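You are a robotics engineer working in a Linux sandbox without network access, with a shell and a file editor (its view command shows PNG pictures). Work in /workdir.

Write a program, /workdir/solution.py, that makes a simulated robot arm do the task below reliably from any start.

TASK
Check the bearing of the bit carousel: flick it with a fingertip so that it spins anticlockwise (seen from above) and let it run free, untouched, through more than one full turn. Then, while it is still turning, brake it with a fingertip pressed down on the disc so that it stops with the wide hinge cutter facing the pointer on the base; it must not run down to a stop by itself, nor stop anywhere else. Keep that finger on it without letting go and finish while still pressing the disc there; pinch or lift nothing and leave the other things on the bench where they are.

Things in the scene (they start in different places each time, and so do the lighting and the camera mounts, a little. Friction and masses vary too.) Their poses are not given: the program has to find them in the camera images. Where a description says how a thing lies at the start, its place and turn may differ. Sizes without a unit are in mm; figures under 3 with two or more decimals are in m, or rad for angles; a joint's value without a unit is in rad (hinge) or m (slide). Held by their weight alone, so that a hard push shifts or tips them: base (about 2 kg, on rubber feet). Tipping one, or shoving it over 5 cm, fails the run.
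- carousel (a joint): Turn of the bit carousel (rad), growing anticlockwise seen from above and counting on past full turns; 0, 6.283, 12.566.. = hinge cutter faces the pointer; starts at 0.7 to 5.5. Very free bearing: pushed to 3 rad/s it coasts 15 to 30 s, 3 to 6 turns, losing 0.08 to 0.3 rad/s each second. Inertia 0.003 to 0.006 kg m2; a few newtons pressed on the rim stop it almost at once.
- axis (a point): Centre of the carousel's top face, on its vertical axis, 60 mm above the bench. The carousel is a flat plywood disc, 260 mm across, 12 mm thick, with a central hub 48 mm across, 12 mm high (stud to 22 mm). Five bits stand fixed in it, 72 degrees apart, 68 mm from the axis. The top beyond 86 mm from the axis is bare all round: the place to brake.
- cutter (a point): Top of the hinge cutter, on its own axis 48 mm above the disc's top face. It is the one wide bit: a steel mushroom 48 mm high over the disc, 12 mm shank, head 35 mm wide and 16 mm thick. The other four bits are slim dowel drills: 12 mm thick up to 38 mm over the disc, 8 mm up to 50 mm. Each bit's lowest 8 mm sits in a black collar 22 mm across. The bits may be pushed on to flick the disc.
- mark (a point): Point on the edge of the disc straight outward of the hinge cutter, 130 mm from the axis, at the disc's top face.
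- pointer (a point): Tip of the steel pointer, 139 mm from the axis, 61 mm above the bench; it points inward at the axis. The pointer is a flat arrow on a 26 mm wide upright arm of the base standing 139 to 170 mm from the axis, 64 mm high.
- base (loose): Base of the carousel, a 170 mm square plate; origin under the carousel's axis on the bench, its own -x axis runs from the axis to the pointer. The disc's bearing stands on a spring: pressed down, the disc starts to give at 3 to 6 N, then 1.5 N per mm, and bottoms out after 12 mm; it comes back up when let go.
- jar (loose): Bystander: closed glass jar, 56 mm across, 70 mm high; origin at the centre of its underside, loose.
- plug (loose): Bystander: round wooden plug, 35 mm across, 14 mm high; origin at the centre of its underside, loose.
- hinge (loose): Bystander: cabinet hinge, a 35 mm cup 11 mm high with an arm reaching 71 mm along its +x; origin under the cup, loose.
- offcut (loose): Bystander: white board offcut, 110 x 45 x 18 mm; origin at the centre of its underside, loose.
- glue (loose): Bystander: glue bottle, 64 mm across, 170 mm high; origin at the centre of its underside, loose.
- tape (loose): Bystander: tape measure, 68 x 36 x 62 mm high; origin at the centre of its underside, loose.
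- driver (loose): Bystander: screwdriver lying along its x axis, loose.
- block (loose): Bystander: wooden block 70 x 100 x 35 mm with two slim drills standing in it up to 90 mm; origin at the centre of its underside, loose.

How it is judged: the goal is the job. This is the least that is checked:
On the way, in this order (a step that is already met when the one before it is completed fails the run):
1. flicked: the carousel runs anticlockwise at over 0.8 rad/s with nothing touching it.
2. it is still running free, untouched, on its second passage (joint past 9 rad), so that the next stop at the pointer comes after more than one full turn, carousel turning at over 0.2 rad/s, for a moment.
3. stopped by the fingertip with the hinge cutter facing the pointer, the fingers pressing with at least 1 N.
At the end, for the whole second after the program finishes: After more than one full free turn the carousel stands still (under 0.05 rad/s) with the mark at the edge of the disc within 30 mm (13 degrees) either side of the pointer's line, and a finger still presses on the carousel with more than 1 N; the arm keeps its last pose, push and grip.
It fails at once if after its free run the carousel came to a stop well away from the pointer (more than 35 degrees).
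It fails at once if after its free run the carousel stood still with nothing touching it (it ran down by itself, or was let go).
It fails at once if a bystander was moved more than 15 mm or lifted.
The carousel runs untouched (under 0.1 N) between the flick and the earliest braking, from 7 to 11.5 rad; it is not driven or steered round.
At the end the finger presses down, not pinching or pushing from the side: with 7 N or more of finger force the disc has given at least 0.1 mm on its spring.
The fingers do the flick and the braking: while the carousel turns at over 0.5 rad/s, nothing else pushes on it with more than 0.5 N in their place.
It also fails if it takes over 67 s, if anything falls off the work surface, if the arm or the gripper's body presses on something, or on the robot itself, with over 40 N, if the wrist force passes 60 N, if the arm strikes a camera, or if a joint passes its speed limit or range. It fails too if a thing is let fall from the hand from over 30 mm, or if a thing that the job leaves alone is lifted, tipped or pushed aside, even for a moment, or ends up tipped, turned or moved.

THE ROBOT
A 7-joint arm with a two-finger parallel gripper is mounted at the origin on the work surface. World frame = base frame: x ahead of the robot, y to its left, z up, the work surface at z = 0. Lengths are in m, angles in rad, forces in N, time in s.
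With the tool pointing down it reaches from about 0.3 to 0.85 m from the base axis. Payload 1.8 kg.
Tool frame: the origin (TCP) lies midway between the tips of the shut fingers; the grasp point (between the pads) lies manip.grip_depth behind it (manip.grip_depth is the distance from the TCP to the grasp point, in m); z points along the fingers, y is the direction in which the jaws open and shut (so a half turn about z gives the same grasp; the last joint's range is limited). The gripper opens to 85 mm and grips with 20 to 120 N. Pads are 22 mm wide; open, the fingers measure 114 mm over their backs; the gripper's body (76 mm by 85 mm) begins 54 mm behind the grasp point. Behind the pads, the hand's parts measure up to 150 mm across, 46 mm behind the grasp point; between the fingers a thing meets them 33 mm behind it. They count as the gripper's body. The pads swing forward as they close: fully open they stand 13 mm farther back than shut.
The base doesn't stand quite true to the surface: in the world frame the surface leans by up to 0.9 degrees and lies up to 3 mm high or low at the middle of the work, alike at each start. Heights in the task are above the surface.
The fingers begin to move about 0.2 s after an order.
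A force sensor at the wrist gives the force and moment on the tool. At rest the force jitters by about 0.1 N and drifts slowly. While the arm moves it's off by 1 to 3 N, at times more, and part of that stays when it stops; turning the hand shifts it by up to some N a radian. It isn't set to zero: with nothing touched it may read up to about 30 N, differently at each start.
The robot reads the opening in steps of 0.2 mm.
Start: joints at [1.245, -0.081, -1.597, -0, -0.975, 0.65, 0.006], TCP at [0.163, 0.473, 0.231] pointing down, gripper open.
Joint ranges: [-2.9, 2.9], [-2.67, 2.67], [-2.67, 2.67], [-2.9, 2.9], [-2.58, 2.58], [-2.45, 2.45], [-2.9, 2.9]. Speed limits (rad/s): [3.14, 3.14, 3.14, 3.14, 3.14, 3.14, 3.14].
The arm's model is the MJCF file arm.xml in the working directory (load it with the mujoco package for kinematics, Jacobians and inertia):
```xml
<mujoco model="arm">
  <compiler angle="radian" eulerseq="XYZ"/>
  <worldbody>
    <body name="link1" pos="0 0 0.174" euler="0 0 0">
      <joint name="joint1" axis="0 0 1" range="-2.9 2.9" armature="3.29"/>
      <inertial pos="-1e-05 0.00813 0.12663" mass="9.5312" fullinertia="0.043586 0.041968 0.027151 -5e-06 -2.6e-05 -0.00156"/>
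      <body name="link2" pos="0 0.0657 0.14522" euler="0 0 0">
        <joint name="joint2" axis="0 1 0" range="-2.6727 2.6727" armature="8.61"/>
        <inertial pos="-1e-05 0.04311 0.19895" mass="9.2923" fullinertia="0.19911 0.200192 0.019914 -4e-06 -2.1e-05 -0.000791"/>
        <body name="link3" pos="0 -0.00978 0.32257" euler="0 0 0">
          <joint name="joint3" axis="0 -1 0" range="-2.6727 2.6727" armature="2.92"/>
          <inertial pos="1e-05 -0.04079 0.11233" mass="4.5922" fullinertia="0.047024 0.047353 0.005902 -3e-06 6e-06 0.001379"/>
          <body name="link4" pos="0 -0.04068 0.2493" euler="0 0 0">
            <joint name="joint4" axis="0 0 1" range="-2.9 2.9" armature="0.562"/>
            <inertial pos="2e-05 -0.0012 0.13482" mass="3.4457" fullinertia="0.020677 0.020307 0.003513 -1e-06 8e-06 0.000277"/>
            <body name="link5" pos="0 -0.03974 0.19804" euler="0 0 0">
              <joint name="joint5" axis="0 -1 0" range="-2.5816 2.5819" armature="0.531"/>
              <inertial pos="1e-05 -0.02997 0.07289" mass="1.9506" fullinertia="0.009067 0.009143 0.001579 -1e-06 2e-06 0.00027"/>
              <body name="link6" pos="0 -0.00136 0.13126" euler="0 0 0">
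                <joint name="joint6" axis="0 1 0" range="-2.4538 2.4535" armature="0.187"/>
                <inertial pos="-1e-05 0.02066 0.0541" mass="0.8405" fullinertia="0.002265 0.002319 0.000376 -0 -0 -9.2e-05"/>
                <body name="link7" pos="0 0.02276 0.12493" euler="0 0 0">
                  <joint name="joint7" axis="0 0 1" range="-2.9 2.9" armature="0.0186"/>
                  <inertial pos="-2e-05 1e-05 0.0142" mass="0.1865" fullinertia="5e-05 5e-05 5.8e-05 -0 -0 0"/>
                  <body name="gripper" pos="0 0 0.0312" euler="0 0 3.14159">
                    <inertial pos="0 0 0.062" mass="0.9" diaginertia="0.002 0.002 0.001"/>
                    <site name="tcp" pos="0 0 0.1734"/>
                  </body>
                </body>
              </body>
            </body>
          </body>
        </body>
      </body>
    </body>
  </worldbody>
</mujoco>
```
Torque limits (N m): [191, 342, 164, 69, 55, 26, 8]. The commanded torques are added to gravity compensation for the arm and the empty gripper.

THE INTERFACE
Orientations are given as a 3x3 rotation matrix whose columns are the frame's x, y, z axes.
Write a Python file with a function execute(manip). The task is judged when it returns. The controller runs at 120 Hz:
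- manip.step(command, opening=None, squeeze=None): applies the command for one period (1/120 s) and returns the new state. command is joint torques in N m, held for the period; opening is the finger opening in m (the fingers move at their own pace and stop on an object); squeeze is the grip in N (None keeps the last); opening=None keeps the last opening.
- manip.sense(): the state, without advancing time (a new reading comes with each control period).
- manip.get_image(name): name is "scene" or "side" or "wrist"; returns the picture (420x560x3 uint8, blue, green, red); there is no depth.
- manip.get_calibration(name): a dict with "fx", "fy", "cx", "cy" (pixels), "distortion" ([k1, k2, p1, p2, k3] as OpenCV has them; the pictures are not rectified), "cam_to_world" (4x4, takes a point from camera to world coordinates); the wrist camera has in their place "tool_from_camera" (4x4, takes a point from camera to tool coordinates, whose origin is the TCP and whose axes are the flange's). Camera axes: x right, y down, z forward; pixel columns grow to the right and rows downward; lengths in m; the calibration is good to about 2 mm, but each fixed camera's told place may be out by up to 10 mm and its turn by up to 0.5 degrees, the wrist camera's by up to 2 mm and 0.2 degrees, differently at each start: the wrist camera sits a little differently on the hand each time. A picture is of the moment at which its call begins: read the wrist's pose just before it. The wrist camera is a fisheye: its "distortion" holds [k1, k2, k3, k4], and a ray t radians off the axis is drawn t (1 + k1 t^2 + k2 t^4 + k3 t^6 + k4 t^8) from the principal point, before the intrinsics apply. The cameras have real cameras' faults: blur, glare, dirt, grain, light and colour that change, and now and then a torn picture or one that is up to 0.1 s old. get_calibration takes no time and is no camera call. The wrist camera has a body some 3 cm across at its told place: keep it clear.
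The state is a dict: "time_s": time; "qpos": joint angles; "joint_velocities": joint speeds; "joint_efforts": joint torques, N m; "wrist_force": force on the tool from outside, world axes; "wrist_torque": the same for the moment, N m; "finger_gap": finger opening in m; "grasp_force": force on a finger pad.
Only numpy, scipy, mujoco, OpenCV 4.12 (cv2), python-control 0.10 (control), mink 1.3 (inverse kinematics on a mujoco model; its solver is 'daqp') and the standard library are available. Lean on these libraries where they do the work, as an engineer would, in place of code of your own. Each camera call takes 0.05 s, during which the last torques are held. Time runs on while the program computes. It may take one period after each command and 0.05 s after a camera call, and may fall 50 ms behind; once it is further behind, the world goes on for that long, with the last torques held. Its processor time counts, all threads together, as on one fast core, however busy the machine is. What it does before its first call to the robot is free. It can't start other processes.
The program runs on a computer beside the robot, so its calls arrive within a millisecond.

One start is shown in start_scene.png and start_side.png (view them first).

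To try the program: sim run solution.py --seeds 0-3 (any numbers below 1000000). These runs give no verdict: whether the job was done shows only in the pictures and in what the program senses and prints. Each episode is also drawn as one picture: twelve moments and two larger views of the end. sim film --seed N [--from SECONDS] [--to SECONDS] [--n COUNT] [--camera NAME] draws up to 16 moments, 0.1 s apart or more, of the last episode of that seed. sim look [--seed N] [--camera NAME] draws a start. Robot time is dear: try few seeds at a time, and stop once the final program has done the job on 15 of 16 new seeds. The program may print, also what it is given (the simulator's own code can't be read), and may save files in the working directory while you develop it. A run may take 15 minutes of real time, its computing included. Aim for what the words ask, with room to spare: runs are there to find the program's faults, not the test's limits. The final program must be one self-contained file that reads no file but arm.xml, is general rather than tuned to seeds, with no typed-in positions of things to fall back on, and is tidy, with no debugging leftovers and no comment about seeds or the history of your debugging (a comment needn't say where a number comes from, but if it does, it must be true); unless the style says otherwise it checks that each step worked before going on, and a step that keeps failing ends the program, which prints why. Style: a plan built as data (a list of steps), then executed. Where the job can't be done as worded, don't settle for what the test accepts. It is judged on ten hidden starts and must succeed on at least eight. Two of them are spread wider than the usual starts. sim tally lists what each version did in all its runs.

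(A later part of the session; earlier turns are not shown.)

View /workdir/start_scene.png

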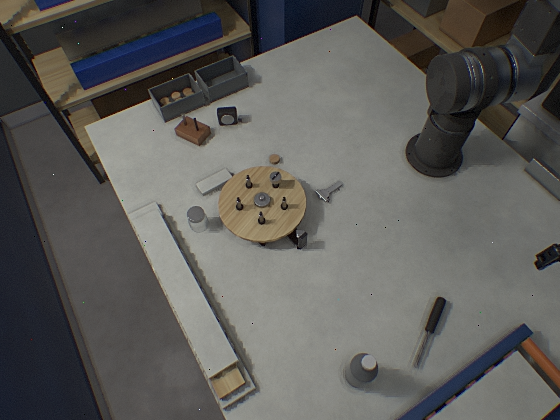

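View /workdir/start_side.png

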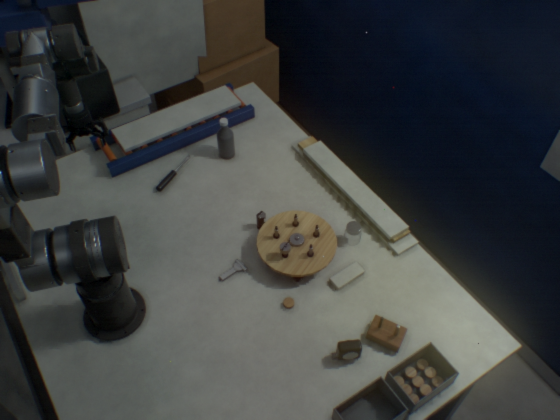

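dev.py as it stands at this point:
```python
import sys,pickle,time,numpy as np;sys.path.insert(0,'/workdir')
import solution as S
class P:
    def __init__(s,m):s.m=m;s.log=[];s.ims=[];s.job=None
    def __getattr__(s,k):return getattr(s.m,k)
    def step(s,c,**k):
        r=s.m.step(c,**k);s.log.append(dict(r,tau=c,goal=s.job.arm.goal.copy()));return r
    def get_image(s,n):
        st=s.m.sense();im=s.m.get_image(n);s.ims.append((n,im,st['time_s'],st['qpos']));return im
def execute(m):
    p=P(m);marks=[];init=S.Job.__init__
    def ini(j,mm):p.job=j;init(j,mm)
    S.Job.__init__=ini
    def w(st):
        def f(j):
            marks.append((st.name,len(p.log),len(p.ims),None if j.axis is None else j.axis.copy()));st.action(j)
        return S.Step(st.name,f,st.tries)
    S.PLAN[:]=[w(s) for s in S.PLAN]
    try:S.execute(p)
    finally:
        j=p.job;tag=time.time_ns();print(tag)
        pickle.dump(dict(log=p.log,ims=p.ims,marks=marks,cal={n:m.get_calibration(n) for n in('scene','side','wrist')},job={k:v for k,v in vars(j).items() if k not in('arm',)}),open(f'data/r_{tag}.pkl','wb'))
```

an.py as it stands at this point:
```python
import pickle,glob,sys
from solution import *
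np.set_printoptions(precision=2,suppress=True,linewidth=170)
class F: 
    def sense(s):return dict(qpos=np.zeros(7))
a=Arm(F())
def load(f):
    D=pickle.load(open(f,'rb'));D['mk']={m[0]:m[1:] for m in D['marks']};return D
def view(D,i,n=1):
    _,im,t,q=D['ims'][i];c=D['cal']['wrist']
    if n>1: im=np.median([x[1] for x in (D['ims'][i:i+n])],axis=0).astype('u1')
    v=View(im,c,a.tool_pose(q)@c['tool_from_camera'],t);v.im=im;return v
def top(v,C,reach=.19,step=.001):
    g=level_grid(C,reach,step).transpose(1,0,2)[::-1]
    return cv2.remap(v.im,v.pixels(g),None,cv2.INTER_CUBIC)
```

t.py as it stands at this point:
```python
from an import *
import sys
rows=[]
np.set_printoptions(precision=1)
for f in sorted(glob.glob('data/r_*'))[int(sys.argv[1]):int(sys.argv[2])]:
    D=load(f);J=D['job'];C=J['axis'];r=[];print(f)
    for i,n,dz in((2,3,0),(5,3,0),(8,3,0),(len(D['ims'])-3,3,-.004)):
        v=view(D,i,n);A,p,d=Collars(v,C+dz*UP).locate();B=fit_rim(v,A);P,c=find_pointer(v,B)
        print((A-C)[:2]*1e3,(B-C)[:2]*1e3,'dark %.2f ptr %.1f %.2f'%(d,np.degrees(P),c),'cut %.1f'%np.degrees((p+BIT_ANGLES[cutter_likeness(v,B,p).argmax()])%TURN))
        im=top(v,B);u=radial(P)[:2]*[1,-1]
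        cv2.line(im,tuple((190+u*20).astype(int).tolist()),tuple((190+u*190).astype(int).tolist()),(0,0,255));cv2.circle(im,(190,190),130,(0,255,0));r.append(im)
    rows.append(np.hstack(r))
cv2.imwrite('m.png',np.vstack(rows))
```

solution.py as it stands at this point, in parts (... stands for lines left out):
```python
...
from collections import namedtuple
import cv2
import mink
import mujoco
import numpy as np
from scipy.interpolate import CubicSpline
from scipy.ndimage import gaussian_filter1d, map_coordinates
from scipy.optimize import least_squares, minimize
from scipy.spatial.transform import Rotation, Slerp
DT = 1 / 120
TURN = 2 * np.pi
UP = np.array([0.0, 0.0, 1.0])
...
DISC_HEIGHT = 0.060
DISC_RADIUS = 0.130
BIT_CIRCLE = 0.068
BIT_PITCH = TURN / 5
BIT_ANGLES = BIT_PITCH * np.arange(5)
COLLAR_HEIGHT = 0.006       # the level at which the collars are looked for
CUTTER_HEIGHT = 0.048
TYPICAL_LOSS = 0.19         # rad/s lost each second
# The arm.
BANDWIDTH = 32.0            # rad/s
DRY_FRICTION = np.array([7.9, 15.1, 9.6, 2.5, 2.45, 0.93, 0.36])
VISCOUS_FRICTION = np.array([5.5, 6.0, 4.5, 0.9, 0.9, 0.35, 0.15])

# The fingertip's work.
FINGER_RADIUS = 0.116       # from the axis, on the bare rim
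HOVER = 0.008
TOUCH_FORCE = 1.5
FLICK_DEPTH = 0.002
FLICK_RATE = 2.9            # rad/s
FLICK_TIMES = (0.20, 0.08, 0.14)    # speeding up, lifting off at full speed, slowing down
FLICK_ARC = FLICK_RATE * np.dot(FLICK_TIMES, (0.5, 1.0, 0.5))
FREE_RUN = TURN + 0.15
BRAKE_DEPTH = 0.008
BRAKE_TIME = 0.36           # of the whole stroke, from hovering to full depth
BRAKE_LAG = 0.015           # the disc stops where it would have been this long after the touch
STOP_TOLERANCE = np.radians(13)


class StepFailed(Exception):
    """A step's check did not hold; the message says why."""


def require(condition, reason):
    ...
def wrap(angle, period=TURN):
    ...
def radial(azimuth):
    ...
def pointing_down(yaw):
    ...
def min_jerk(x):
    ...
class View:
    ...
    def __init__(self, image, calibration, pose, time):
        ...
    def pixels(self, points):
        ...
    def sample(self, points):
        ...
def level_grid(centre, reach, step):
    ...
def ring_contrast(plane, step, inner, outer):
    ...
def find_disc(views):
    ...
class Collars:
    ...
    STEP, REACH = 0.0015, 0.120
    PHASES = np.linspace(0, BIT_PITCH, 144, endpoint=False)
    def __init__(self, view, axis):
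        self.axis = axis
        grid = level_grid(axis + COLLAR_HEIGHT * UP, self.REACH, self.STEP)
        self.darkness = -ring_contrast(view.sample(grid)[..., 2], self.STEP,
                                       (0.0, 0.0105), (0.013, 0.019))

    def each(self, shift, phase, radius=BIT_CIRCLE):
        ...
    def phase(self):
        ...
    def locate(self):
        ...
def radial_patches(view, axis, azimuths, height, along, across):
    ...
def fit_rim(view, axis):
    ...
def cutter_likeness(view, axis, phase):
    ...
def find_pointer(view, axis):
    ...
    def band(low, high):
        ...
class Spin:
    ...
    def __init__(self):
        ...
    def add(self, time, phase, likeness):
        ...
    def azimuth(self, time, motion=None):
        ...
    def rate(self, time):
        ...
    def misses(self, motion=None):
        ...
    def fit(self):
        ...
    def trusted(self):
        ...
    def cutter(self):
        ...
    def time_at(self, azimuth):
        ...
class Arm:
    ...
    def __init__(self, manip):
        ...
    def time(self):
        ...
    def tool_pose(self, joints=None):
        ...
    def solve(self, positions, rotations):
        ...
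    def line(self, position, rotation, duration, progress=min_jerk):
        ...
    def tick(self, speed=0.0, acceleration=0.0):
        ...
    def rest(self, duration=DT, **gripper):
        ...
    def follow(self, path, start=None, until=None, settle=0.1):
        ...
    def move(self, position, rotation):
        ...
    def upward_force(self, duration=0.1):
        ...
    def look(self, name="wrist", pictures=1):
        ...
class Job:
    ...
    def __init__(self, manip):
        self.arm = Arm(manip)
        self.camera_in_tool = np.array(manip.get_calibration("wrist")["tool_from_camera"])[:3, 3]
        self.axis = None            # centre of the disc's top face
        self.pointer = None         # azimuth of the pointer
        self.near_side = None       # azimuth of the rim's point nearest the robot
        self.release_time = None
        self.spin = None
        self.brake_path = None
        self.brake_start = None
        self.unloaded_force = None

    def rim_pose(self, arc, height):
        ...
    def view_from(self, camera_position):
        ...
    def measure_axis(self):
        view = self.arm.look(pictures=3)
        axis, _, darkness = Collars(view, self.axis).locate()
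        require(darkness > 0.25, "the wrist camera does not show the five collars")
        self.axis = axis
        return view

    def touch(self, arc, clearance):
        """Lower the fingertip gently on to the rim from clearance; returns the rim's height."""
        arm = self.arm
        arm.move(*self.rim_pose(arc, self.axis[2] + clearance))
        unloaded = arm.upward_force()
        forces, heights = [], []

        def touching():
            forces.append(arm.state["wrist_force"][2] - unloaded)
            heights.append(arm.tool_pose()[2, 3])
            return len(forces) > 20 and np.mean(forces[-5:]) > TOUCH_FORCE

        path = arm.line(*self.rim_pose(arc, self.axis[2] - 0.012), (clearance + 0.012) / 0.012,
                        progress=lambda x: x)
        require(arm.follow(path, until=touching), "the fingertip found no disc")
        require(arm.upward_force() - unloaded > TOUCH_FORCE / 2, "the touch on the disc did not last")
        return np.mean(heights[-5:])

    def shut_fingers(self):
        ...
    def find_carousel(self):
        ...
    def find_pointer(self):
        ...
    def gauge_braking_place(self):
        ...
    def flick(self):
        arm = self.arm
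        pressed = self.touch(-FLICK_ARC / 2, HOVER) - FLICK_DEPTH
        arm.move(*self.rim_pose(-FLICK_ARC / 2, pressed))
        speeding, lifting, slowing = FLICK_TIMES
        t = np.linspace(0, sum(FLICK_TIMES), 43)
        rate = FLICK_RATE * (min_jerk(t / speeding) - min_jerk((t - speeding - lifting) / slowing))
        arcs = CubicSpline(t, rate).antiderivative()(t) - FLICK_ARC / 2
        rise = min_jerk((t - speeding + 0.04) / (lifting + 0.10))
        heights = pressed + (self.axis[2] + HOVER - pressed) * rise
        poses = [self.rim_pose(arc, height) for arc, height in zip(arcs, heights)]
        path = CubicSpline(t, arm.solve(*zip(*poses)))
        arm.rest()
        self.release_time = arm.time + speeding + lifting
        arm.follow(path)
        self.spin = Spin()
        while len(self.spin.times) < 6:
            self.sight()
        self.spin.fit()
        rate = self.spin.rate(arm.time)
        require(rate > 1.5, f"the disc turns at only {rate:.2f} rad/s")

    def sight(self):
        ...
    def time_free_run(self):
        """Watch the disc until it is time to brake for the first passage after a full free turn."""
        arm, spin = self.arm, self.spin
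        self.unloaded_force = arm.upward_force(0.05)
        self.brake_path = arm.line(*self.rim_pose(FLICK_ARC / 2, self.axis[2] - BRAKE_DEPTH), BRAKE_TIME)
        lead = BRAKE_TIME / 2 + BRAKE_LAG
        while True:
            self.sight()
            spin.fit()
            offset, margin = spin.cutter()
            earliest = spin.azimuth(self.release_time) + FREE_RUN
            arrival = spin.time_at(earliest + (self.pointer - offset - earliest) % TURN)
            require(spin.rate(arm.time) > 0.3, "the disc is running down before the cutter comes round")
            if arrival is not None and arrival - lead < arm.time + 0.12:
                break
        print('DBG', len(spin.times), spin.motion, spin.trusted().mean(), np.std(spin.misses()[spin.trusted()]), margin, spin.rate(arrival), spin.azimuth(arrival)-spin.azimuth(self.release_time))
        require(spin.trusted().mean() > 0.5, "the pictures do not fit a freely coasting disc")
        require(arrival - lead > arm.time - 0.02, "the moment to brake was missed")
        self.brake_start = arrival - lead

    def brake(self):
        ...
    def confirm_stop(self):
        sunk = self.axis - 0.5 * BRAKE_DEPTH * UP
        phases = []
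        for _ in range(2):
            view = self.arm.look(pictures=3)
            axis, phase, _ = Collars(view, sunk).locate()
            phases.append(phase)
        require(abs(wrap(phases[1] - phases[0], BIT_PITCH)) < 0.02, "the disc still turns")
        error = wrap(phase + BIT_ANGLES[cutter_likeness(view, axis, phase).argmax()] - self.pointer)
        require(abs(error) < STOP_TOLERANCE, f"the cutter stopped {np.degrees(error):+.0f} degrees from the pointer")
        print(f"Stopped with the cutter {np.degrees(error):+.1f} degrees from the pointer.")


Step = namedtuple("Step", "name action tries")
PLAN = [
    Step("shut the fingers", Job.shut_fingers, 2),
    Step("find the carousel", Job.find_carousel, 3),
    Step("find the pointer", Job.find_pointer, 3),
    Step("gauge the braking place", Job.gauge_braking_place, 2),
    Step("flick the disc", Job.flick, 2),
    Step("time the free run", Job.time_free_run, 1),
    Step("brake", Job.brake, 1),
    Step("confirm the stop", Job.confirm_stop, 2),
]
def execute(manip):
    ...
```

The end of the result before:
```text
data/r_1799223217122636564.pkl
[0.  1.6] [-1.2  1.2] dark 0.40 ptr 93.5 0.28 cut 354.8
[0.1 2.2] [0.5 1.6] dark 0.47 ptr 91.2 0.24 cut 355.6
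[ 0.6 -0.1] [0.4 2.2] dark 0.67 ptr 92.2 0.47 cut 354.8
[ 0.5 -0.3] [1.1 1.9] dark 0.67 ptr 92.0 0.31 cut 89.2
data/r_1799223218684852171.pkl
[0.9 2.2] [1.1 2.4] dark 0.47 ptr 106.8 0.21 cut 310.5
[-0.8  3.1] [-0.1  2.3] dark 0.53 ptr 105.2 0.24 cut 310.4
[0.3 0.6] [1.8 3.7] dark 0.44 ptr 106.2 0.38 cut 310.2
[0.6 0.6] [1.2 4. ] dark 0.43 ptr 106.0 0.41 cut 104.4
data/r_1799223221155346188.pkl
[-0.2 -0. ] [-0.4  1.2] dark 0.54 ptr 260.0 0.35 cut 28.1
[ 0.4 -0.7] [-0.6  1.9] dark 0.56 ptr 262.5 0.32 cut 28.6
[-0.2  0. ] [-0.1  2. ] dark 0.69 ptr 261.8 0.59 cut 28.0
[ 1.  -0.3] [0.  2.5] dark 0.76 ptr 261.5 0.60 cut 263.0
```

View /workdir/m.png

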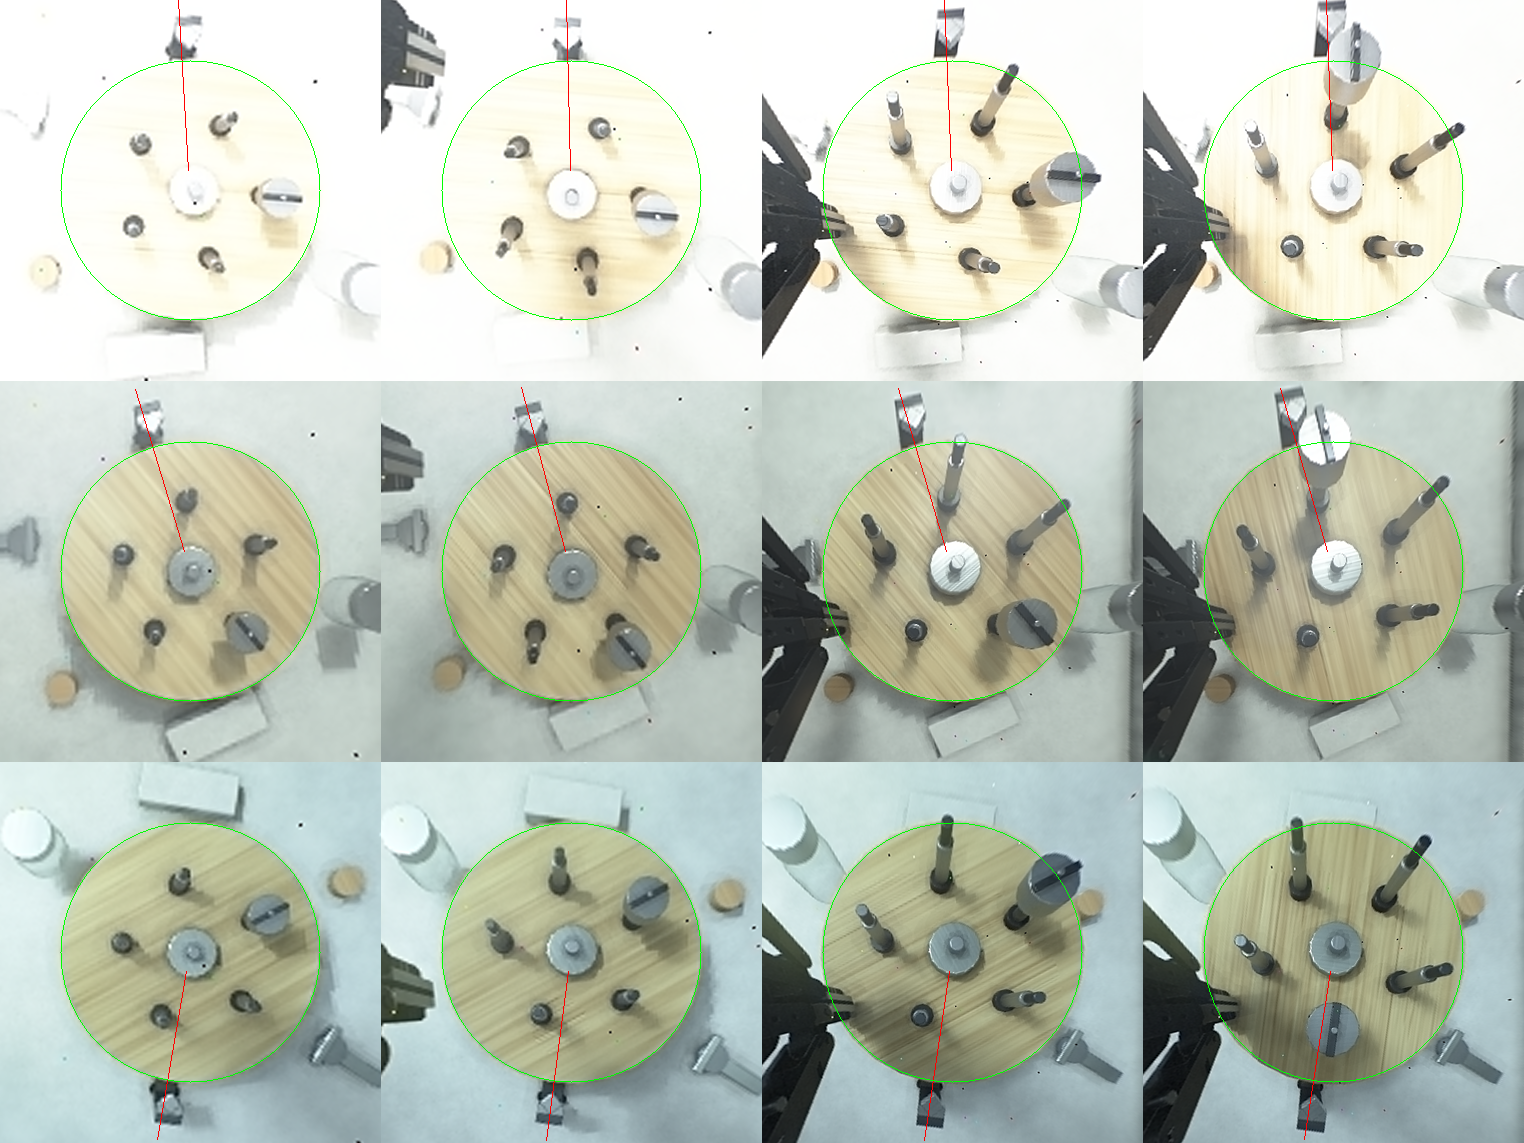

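```bash
cd /workdir; python - <<'E'
s=open('solution.py').read()
def rep(a,b):
    global s
    assert a in s,a
    s=s.replace(a,b)
rep(s[s.index("HOVER = 0.008"):s.index("STOP_TOLERANCE")],'''HOVER = 0.013
TOUCH_FORCE = 2.5           # N; the disc's height is taken where the fingertip meets this force
FLICK_DEPTH = 0.002
FLICK_RATE = 2.9            # rad/s
FLICK_RAMP = 0.20           # s each to speed up and slow down: about one period of the arm's sway
FLICK_ARC = FLICK_RATE * FLICK_RAMP
LIFT_START, LIFT_TIME = 0.10, 0.38      # the fingertip leaves the disc at about its top speed
FREE_RUN = TURN + 0.15
BRAKE_DEPTH = 0.0075
BRAKE_TIME = 0.45           # of the whole stroke, from hovering to full depth
BRAKE_LEAD = 0.258          # the disc stops where it would have been this far into the stroke
''')
rep(s[s.index("        speeding, lifting, slowing ="):s.index("        poses = [self.rim")],'''        t = np.linspace(0, LIFT_START + LIFT_TIME, 41)
        rate = FLICK_RATE * (min_jerk(t / FLICK_RAMP) - min_jerk(t / FLICK_RAMP - 1))
        arcs = CubicSpline(t, rate).antiderivative()(t) - FLICK_ARC / 2
        heights = pressed + (self.axis[2] + HOVER - pressed) * min_jerk((t - LIFT_START) / LIFT_TIME)
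''')
rep("arm.time + speeding + lifting","arm.time + 1.2 * FLICK_RAMP")
rep("        lead = BRAKE_TIME / 2 + BRAKE_LAG\n","")
s=s.replace("arrival - lead","arrival - BRAKE_LEAD")
rep("self.axis = axis\n        return view","self.axis = fit_rim(view, axis)\n        return view")
rep("self.touch(-FLICK_ARC / 2, HOVER)","self.touch(-FLICK_ARC / 2, 0.008)")
rep("self.axis[2] - 0.012), (clearance + 0.012) / 0.012","self.axis[2] - 0.014), (clearance + 0.014) / 0.012")
open('solution.py','w').write(s)
E
sim run dev.py --seeds 3-8
cat > mo.py <<'E'
from an import *
import sys
for f in sorted(glob.glob('data/r_*'))[int(sys.argv[1]):]:
    D=load(f);L=D['log'];J=D['job'];C=J['axis']
    if J['brake_start'] is None: print(f,'no brake');continue
    t=np.array([l['time_s'] for l in L]);P=np.array([a.tool_pose(l['qpos'])[:3,3]-C for l in L]);F=np.array([l['wrist_force'] for l in L]);r=np.hypot(P[:,0],P[:,1])
    k=(t>J['release_time']+.2)&(t<J['brake_start']);k2=(t>J['release_time']-.3)&(P[:,2]<.02);k3=t>J['brake_start']+.33
    S=J['spin']
    print(f[-12:],'C',C.round(3).tolist(),'ptr %.0f'%np.degrees(J['pointer']),'hover min %.1f r %.1f..%.1f Fmin after stop %.1f w0 %.2f loss %.2f'%(P[k,2].min()*1e3,r[k2].min()*1e3,r[k2].max()*1e3,(F[k3,2]-J['unloaded_force']).min(),S.rate(J['release_time']),S.motion[2]))
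E
python mo.py 3; python t.py 3 9
```

View /workdir/m.png

```text
seed 3: ran (17.27 s, 0.19 s of it while the program computed)
  peaks (forces smoothed over 0.04 s; joint_speed as a share of its limit): {'wrist_N': 12.34, 'joint_speed': 0.67}
  printed:
    DBG 69 [-0.32642028  2.6680889   0.18006872] 0.8985507246376812 0.00946170345679168 0.2628128 1.8742046651315902 10.985178085468188
    DBG force 10.282332925922084
    Stopped with the cutter -0.6 degrees from the pointer.
    1799223366921707928
seed 4: ran (16.62 s, 0.34 s of it while the program computed)
  peaks (forces smoothed over 0.04 s; joint_speed as a share of its limit): {'wrist_N': 11.63, 'joint_speed': 0.68}
  printed:
    DBG 49 [0.51516944 2.63001852 0.18373976] 0.9183673469387755 0.00614962791206549 0.30170012 2.03350741681568 8.52878132737391
    DBG force 9.887756914450721
    Stopped with the cutter -0.0 degrees from the pointer.
    1799223362553429104
seed 5: ran (17.15 s, 0.28 s of it while the program computed)
  peaks (forces smoothed over 0.04 s; joint_speed as a share of its limit): {'wrist_N': 12.39, 'joint_speed': 0.66}
  printed:
    DBG 63 [-0.130927    2.86598204  0.19173157] 0.9682539682539683 0.007641297005751894 0.25590545 2.080962906900711 11.17147802867859
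    DBG force 10.063676736951079
    Stopped with the cutter -0.7 degrees from the pointer.
    1799223366028451509
seed 6: ran (15.42 s, 0.28 s of it while the program computed)
  peaks (forces smoothed over 0.04 s; joint_speed as a share of its limit): {'wrist_N': 11.17, 'joint_speed': 0.69}
  printed:
    DBG 34 [-0.53399439  2.63227208  0.16780209] 0.9705882352941176 0.010817166879183498 0.24428125 2.232734744366134 6.750290289373743
    DBG force 9.18392269189546
    Stopped with the cutter +1.7 degrees from the pointer.
    1799223356658152987
seed 7: ran (15.99 s, 0.22 s of it while the program computed)
  peaks (forces smoothed over 0.04 s; joint_speed as a share of its limit): {'wrist_N': 11.89, 'joint_speed': 0.66}
  printed:
    DBG 53 [-0.42411852  2.84260092  0.15605479] 0.9622641509433962 0.006890625123530145 0.23736554 2.2975665602149986 10.00968054298025
    DBG force 9.593267780273138
    Stopped with the cutter -1.0 degrees from the pointer.
    1799223386245396300
seed 8: ran (15.03 s, 0.11 s of it while the program computed)
  peaks (forces smoothed over 0.04 s; joint_speed as a share of its limit): {'wrist_N': 11.45, 'joint_speed': 0.69}
  printed:
    DBG 39 [0.25421605 2.62310341 0.19066933] 0.9487179487179487 0.009775749920536233 0.28878152 2.1142636774533465 7.277984507667586
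    DBG force 9.582068290879938
    Stopped with the cutter -0.1 degrees from the pointer.
    1799223386916890320
seed 3 drawn, picture: /workdir/pics/film_17_3.png
seed 4 drawn, picture: /workdir/pics/film_17_4.png
seed 5 drawn, picture: /workdir/pics/film_17_5.png
seed 6 drawn, picture: /workdir/pics/film_17_6.png
seed 7 drawn, picture: /workdir/pics/film_17_7.png
seed 8 drawn, picture: /workdir/pics/film_17_8.png
6 run
58152987.pkl C [0.563, -0.031, 0.062] ptr 157 hover min 12.5 r 115.0..116.9 Fmin after stop 6.8 w0 2.69 loss 0.17
53429104.pkl C [0.566, -0.077, 0.062] ptr 103 hover min 12.6 r 114.9..116.9 Fmin after stop 7.1 w0 2.70 loss 0.18
28451509.pkl C [0.609, 0.017, 0.062] ptr 141 hover min 12.5 r 115.0..116.9 Fmin after stop 7.7 w0 2.94 loss 0.19
21707928.pkl C [0.603, -0.025, 0.061] ptr 195 hover min 12.4 r 114.9..116.9 Fmin after stop 7.8 w0 2.73 loss 0.18
45396300.pkl C [0.589, 0.188, 0.063] ptr 130 hover min 12.5 r 114.9..116.9 Fmin after stop 7.3 w0 2.90 loss 0.16
16890320.pkl C [0.544, 0.128, 0.063] ptr 233 hover min 12.6 r 114.9..116.8 Fmin after stop 7.7 w0 2.69 loss 0.19
data/r_1799223356658152987.pkl
[-0.4 -2.5] [-0.3 -1.4] dark 0.39 ptr 157.5 0.31 cut 109.1
[-0.4 -1.3] [ 0.2 -1.6] dark 0.48 ptr 157.3 0.23 cut 108.2
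[-0.4 -2.3] [-0. -0.] dark 0.39 ptr 94.8 0.20 cut 108.1
[-0.4 -2.6] [0.4 0.4] dark 0.51 ptr 80.8 0.18 cut 158.8
data/r_1799223362553429104.pkl
[-0.2 -1. ] [ 0.3 -0.1] dark 0.65 ptr 106.8 0.52 cut 310.3
[-0.2 -0.1] [-0.  -0.8] dark 0.78 ptr 103.2 0.61 cut 310.5
[-1.  -1.9] [ 0. -0.] dark 0.72 ptr 104.8 0.65 cut 310.3
[-1.3 -1.7] [-0.3  0.1] dark 0.82 ptr 104.5 0.58 cut 103.2
data/r_1799223366028451509.pkl
[-0.2 -2. ] [-0.8 -1.6] dark 0.72 ptr 142.2 0.49 cut 195.6
[-1.7 -1.8] [-1.1 -1.4] dark 0.74 ptr 140.8 0.54 cut 195.6
[ 0.2 -3.9] [ 0. -0.] dark 0.71 ptr 143.2 0.73 cut 196.5
[-1.1 -2.8] [-0.8  0.3] dark 0.76 ptr 142.8 0.93 cut 139.9
data/r_1799223366921707928.pkl
[-0.8 -1.7] [-0.8 -1.1] dark 0.62 ptr 194.5 0.33 cut 261.5
[-2.2 -3. ] [ 0.1 -0.9] dark 0.70 ptr 195.0 0.30 cut 260.6
[-0.6 -3.5] [-0. -0.] dark 0.66 ptr 183.0 0.37 cut 261.8
[-1.5 -3.7] [-0.4  0.3] dark 0.69 ptr 182.8 0.56 cut 194.5
data/r_1799223386245396300.pkl
[-0.2 -2. ] [-0.1 -1.9] dark 0.54 ptr 132.8 0.39 cut 252.8
[-1.9 -2.1] [-0.6 -2.6] dark 0.64 ptr 130.0 0.36 cut 252.1
[-1.  -1.9] [ 0. -0.] dark 0.66 ptr 131.2 0.63 cut 251.6
[-1.  -2.5] [-0.7  0. ] dark 0.73 ptr 131.2 0.61 cut 129.3
data/r_1799223386916890320.pkl
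[ 0.1 -1.4] [-0.5 -1.6] dark 0.54 ptr 231.5 0.53 cut 152.1
[-0.3 -2.5] [-0.2 -0.9] dark 0.58 ptr 232.8 0.47 cut 152.5
[-0.7 -1.7] [-0. -0.] dark 0.65 ptr 233.8 0.57 cut 151.7
[-1.2 -1.2] [-0.1  0.4] dark 0.62 ptr 233.8 0.66 cut 232.7
```

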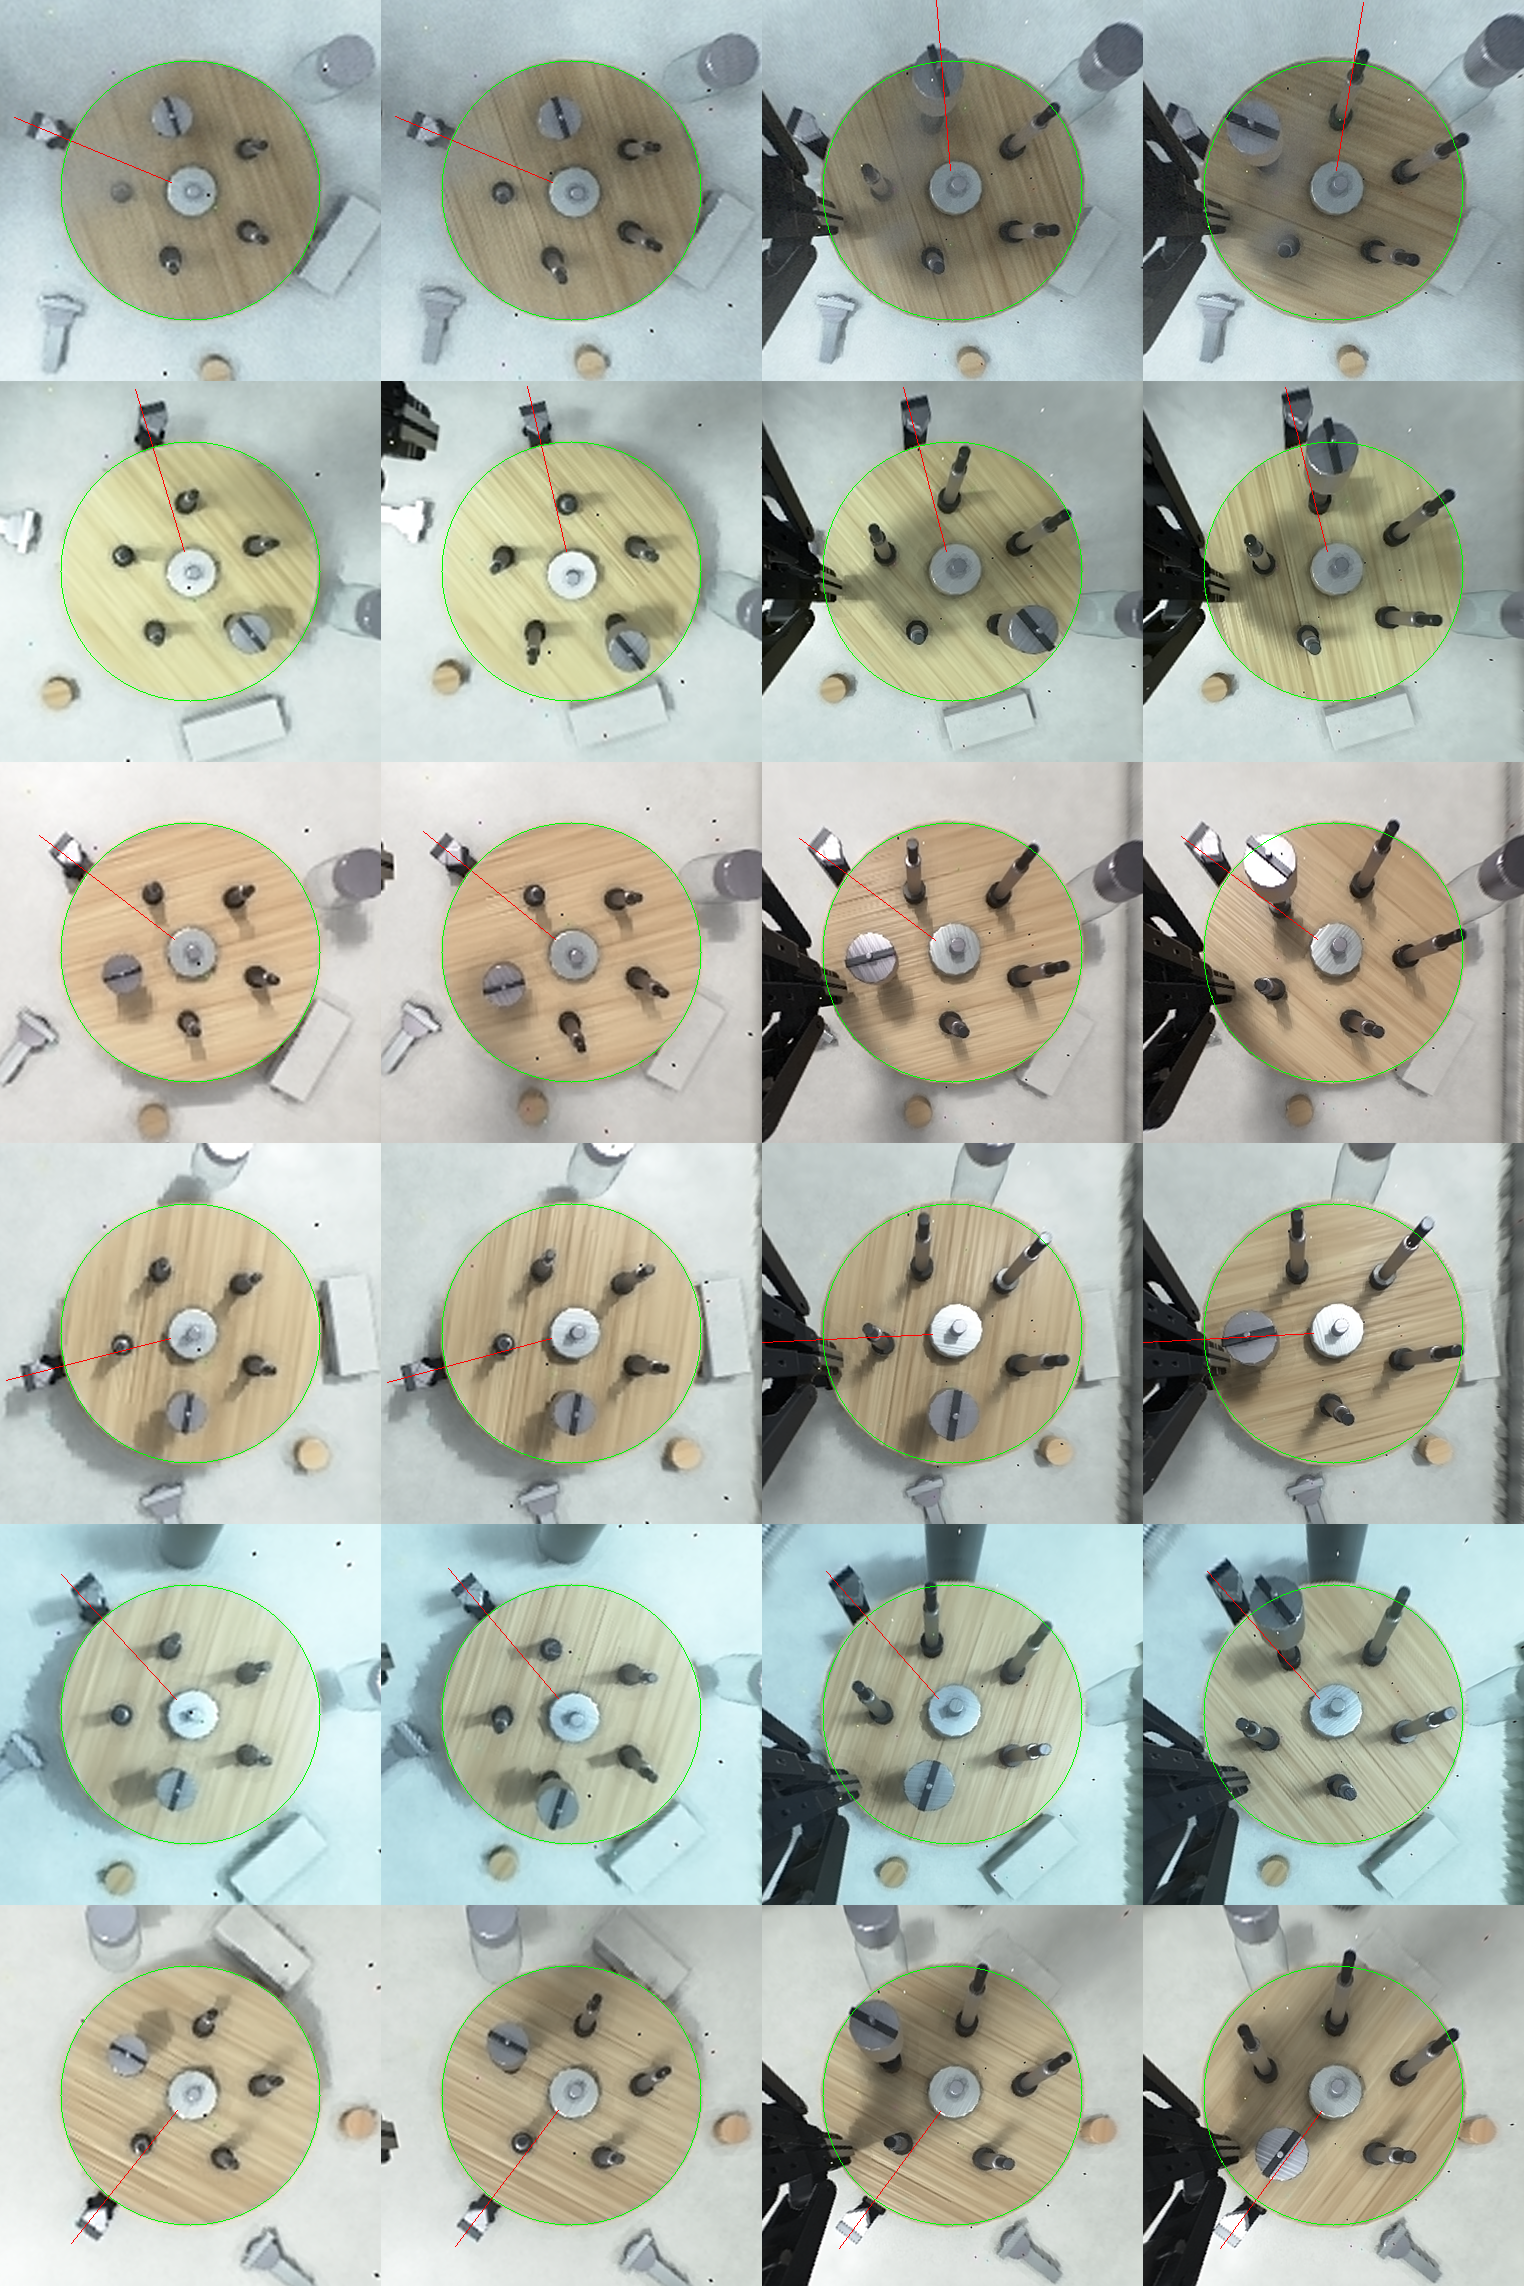

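```bash
cd /workdir; cat > st.py <<'E'
from an import *
import solution as S,sys
rng=np.random.default_rng(0)
def deg(v,k):
    im=v.im.astype('f4')
    if k=='over':im=im*1.45
    if k=='dark':im=im*.35+rng.normal(0,3,im.shape)
    if k=='haze':im=cv2.GaussianBlur(im,(0,0),1.3)*.65+60
    return View(np.clip(im,0,255).astype('u1'),v.calibration,v.pose,v.time)
def ptr2(view,axis,truth):
    az=np.radians(np.arange(0,360,1.));across=np.arange(-0.023,0.0231,0.002);o=[]
    P=radial_patches(view,axis,az,0.0,np.arange(0.135,0.168,0.004),across).mean(axis=3)
    for p in(P.mean(1),):
        b=lambda l,h:p[:,(across>l)&(across<h)].mean(1)
        c=np.minimum(b(-.024,-.014),b(.014,.024))-b(-.012,.012);n=np.abs(wrap(az-truth))<.2
        o.append('%.2f/%.2f'%(c[n].max(),c[~n].max()))
    return ' '.join(o)
def bar(view,axis,phase):
    t=np.arange(-0.016,0.0161,0.002);p=radial_patches(view,axis,phase+BIT_ANGLES,CUTTER_HEIGHT,BIT_CIRCLE+t,t).mean(-1)
    c=np.minimum(p[:,:,(t>.005)&(t<.011)].mean(2),p[:,:,(t<-.005)&(t>-.011)].mean(2))-p[:,:,abs(t)<.003].mean(2)
    return np.minimum(c[:,t>.003].mean(1),c[:,t<-.003].mean(1))
for f in sorted(glob.glob('data/r_*'))[int(sys.argv[1]):]:
    D=load(f);J=D['job'];C=J['axis'];sp=J['spin'];L=D['log']
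    print(f[-12:],'force drift',np.round(L[-1]['wrist_force'][2]-np.mean([l['wrist_force'][2] for l in L[-14:-3]]),2))
    for k in('','over','dark','haze'):
        s='   %5s '%k
        for i in(2,5):
            v=deg(view(D,i,3),k);A,p,d=Collars(v,C+[.008,-.008,0]).locate();B=fit_rim(v,A)
            s+='| err %.1f dark %.2f ptr %s %+.1f'%(np.linalg.norm(B-C)*1e3,d,ptr2(v,B,J['pointer']),np.degrees(wrap(find_pointer(v,B)[0]-J['pointer'])))
        for feat in(cutter_likeness,bar):
            z=Spin()
            for i in range(11,11+25):
                v=deg(view(D,i),k);p,_=Collars(v,C).phase();z.add(v.time,p,feat(v,C,p))
                if i>=16:z.fit()
            o,m=z.cutter();t=z.times[-1]+.35
            s+=' | %+.1f m %.2f'%(np.degrees(wrap(z.azimuth(t)+o-sp.azimuth(t)-sp.cutter()[0])),m)
        print(s,'tr %.2f'%z.trusted().mean())
E
python st.py 0
```

```text
22636564.pkl force drift -0.13
         | err 1.5 dark 0.40 ptr 0.27/0.05 +2.5| err 1.7 dark 0.48 ptr 0.24/0.09 +0.2 | -0.8 m 0.09 | -0.8 m 0.10 tr 0.96
    over | err 1.2 dark 0.13 ptr 0.14/0.05 +2.7| err 9.5 dark 0.18 ptr 0.08/0.02 -3.3 | -0.5 m 0.02 | -0.5 m 0.01 tr 0.96
    dark | err 0.5 dark 0.36 ptr 0.26/0.03 +2.7| err 1.2 dark 0.43 ptr 0.22/0.08 +0.2 | -0.8 m 0.08 | -0.8 m 0.10 tr 0.96
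    haze | err 1.5 dark 0.20 ptr 0.14/0.02 +2.3| err 2.0 dark 0.25 ptr 0.13/0.05 +0.2 | -0.8 m 0.06 | -0.8 m 0.07 tr 0.96
84852171.pkl force drift 0.07
         | err 2.7 dark 0.47 ptr 0.20/0.10 +0.8| err 2.3 dark 0.52 ptr 0.23/0.16 -0.8 | -1.0 m 0.18 | -1.0 m 0.10 tr 0.80
    over | err 0.8 dark 0.39 ptr 0.15/0.10 +0.2| err 1.6 dark 0.49 ptr 0.17/0.16 -0.5 | -1.1 m 0.12 | -1.1 m 0.12 tr 0.80
    dark | err 2.9 dark 0.41 ptr 0.18/0.09 +1.0| err 2.4 dark 0.45 ptr 0.20/0.13 -0.8 | -1.2 m 0.16 | -1.0 m 0.09 tr 0.80
    haze | err 1.6 dark 0.23 ptr 0.11/0.07 +0.8| err 2.5 dark 0.25 ptr 0.12/0.08 -0.8 | -1.0 m 0.11 | -1.0 m 0.06 tr 0.80
55346188.pkl force drift -0.21
         | err 1.3 dark 0.54 ptr 0.34/0.16 -3.5| err 2.0 dark 0.56 ptr 0.32/0.20 -1.0 | -0.4 m 0.27 | -0.4 m 0.19 tr 0.92
    over | err 0.7 dark 0.54 ptr 0.32/0.08 -4.0| err 0.5 dark 0.57 ptr 0.32/0.19 -1.5 | -0.4 m 0.26 | -0.4 m 0.18 tr 0.92
    dark | err 1.2 dark 0.47 ptr 0.29/0.14 -3.7| err 1.8 dark 0.48 ptr 0.27/0.19 -1.0 | -0.4 m 0.24 | -0.6 m 0.16 tr 0.92
    haze | err 0.7 dark 0.24 ptr 0.14/0.09 -3.3| err 1.4 dark 0.26 ptr 0.15/0.12 -1.2 | -0.5 m 0.16 | -0.5 m 0.10 tr 0.92
58152987.pkl force drift 0.06
         | err 1.5 dark 0.39 ptr 0.30/0.09 +0.0| err 1.6 dark 0.48 ptr 0.22/0.12 +0.0 | -0.3 m 0.23 | -0.3 m 0.15 tr 0.96
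    over | err 1.2 dark 0.40 ptr 0.33/0.08 +0.2| err 1.3 dark 0.49 ptr 0.23/0.12 +0.0 | -0.3 m 0.24 | -0.3 m 0.15 tr 0.96
    dark | err 1.6 dark 0.33 ptr 0.26/0.08 +0.0| err 1.6 dark 0.40 ptr 0.18/0.11 +0.0 | -0.1 m 0.20 | -0.1 m 0.12 tr 0.96
    haze | err 1.3 dark 0.16 ptr 0.12/0.06 +0.0| err 1.3 dark 0.21 ptr 0.09/0.07 -0.3 | +0.1 m 0.12 | +0.1 m 0.06 tr 0.96
53429104.pkl force drift -0.06
         | err 0.2 dark 0.65 ptr 0.51/0.11 +3.3| err 0.8 dark 0.77 ptr 0.61/0.26 +0.0 | -1.0 m 0.28 | -1.0 m 0.47 tr 0.92
    over | err 2.4 dark 0.58 ptr 0.46/0.05 +4.2| err 2.9 dark 0.70 ptr 0.58/0.12 +1.2 | -1.0 m 0.27 | -1.0 m 0.49 tr 0.92
    dark | err 0.6 dark 0.58 ptr 0.42/0.09 +3.3| err 0.7 dark 0.67 ptr 0.53/0.22 +0.2 | -0.8 m 0.24 | -0.8 m 0.38 tr 0.92
    haze | err 0.1 dark 0.29 ptr 0.24/0.06 +2.5| err 0.2 dark 0.35 ptr 0.29/0.15 +0.2 | -0.8 m 0.15 | -0.8 m 0.20 tr 0.92
28451509.pkl force drift 0.03
         | err 1.8 dark 0.72 ptr 0.47/0.16 +1.5| err 1.8 dark 0.74 ptr 0.51/0.18 +0.0 | -0.6 m 0.25 | -0.6 m 0.54 tr 0.92
    over | err 4.6 dark 0.64 ptr 0.47/0.10 +1.0| err 2.0 dark 0.70 ptr 0.46/0.18 +0.0 | -0.6 m 0.17 | -0.6 m 0.52 tr 0.92
    dark | err 1.9 dark 0.62 ptr 0.41/0.14 +1.5| err 1.9 dark 0.66 ptr 0.44/0.17 +0.0 | -0.5 m 0.22 | -0.7 m 0.45 tr 0.92
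    haze | err 2.9 dark 0.32 ptr 0.22/0.09 +1.2| err 2.0 dark 0.34 ptr 0.23/0.10 +0.3 | -0.7 m 0.15 | -0.7 m 0.26 tr 0.92
21707928.pkl force drift 0.05
         | err 1.4 dark 0.64 ptr 0.33/0.15 -0.5| err 0.9 dark 0.70 ptr 0.30/0.19 +0.0 | -1.8 m 0.24 | -1.8 m 0.51 tr 0.84
    over | err 3.2 dark 0.62 ptr 0.33/0.10 -0.8| err 2.0 dark 0.71 ptr 0.31/0.16 -0.3 | -1.8 m 0.21 | -1.8 m 0.49 tr 0.84
    dark | err 1.3 dark 0.57 ptr 0.24/0.13 -0.5| err 1.1 dark 0.61 ptr 0.22/0.17 +0.0 | -1.6 m 0.22 | -1.3 m 0.45 tr 0.80
    haze | err 2.3 dark 0.29 ptr 0.09/0.09 -104.5| err 1.4 dark 0.32 ptr 0.09/0.12 +150.5 | -1.3 m 0.14 | -1.3 m 0.26 tr 0.80
45396300.pkl force drift -0.14
         | err 2.0 dark 0.55 ptr 0.37/0.12 +2.8| err 2.7 dark 0.65 ptr 0.36/0.18 +0.0 | -0.3 m 0.26 | -0.3 m 0.45 tr 0.96
    over | err 2.5 dark 0.52 ptr 0.40/0.10 +3.5| err 2.3 dark 0.67 ptr 0.38/0.12 +0.5 | -0.4 m 0.25 | -0.4 m 0.43 tr 0.96
    dark | err 2.0 dark 0.48 ptr 0.33/0.11 +2.8| err 3.0 dark 0.54 ptr 0.31/0.16 +0.0 | -0.4 m 0.23 | -0.1 m 0.38 tr 0.96
    haze | err 2.3 dark 0.26 ptr 0.17/0.07 +2.0| err 2.9 dark 0.28 ptr 0.16/0.11 -0.3 | -0.4 m 0.15 | -0.4 m 0.22 tr 0.96
16890320.pkl force drift -0.01
         | err 1.7 dark 0.54 ptr 0.51/0.11 -1.3| err 1.0 dark 0.59 ptr 0.44/0.13 +0.0 | -0.0 m 0.29 | -0.0 m 0.35 tr 0.96
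    over | err 2.1 dark 0.52 ptr 0.52/0.07 -1.5| err 0.5 dark 0.61 ptr 0.43/0.13 -0.3 | -0.0 m 0.27 | -0.0 m 0.35 tr 0.96
    dark | err 0.9 dark 0.47 ptr 0.46/0.09 -1.3| err 0.7 dark 0.50 ptr 0.39/0.11 +0.0 | +0.1 m 0.25 | +0.3 m 0.28 tr 0.96
    haze | err 0.7 dark 0.25 ptr 0.21/0.07 -1.0| err 1.2 dark 0.26 ptr 0.19/0.07 +0.0 | +0.3 m 0.16 | +0.3 m 0.16 tr 0.96
```

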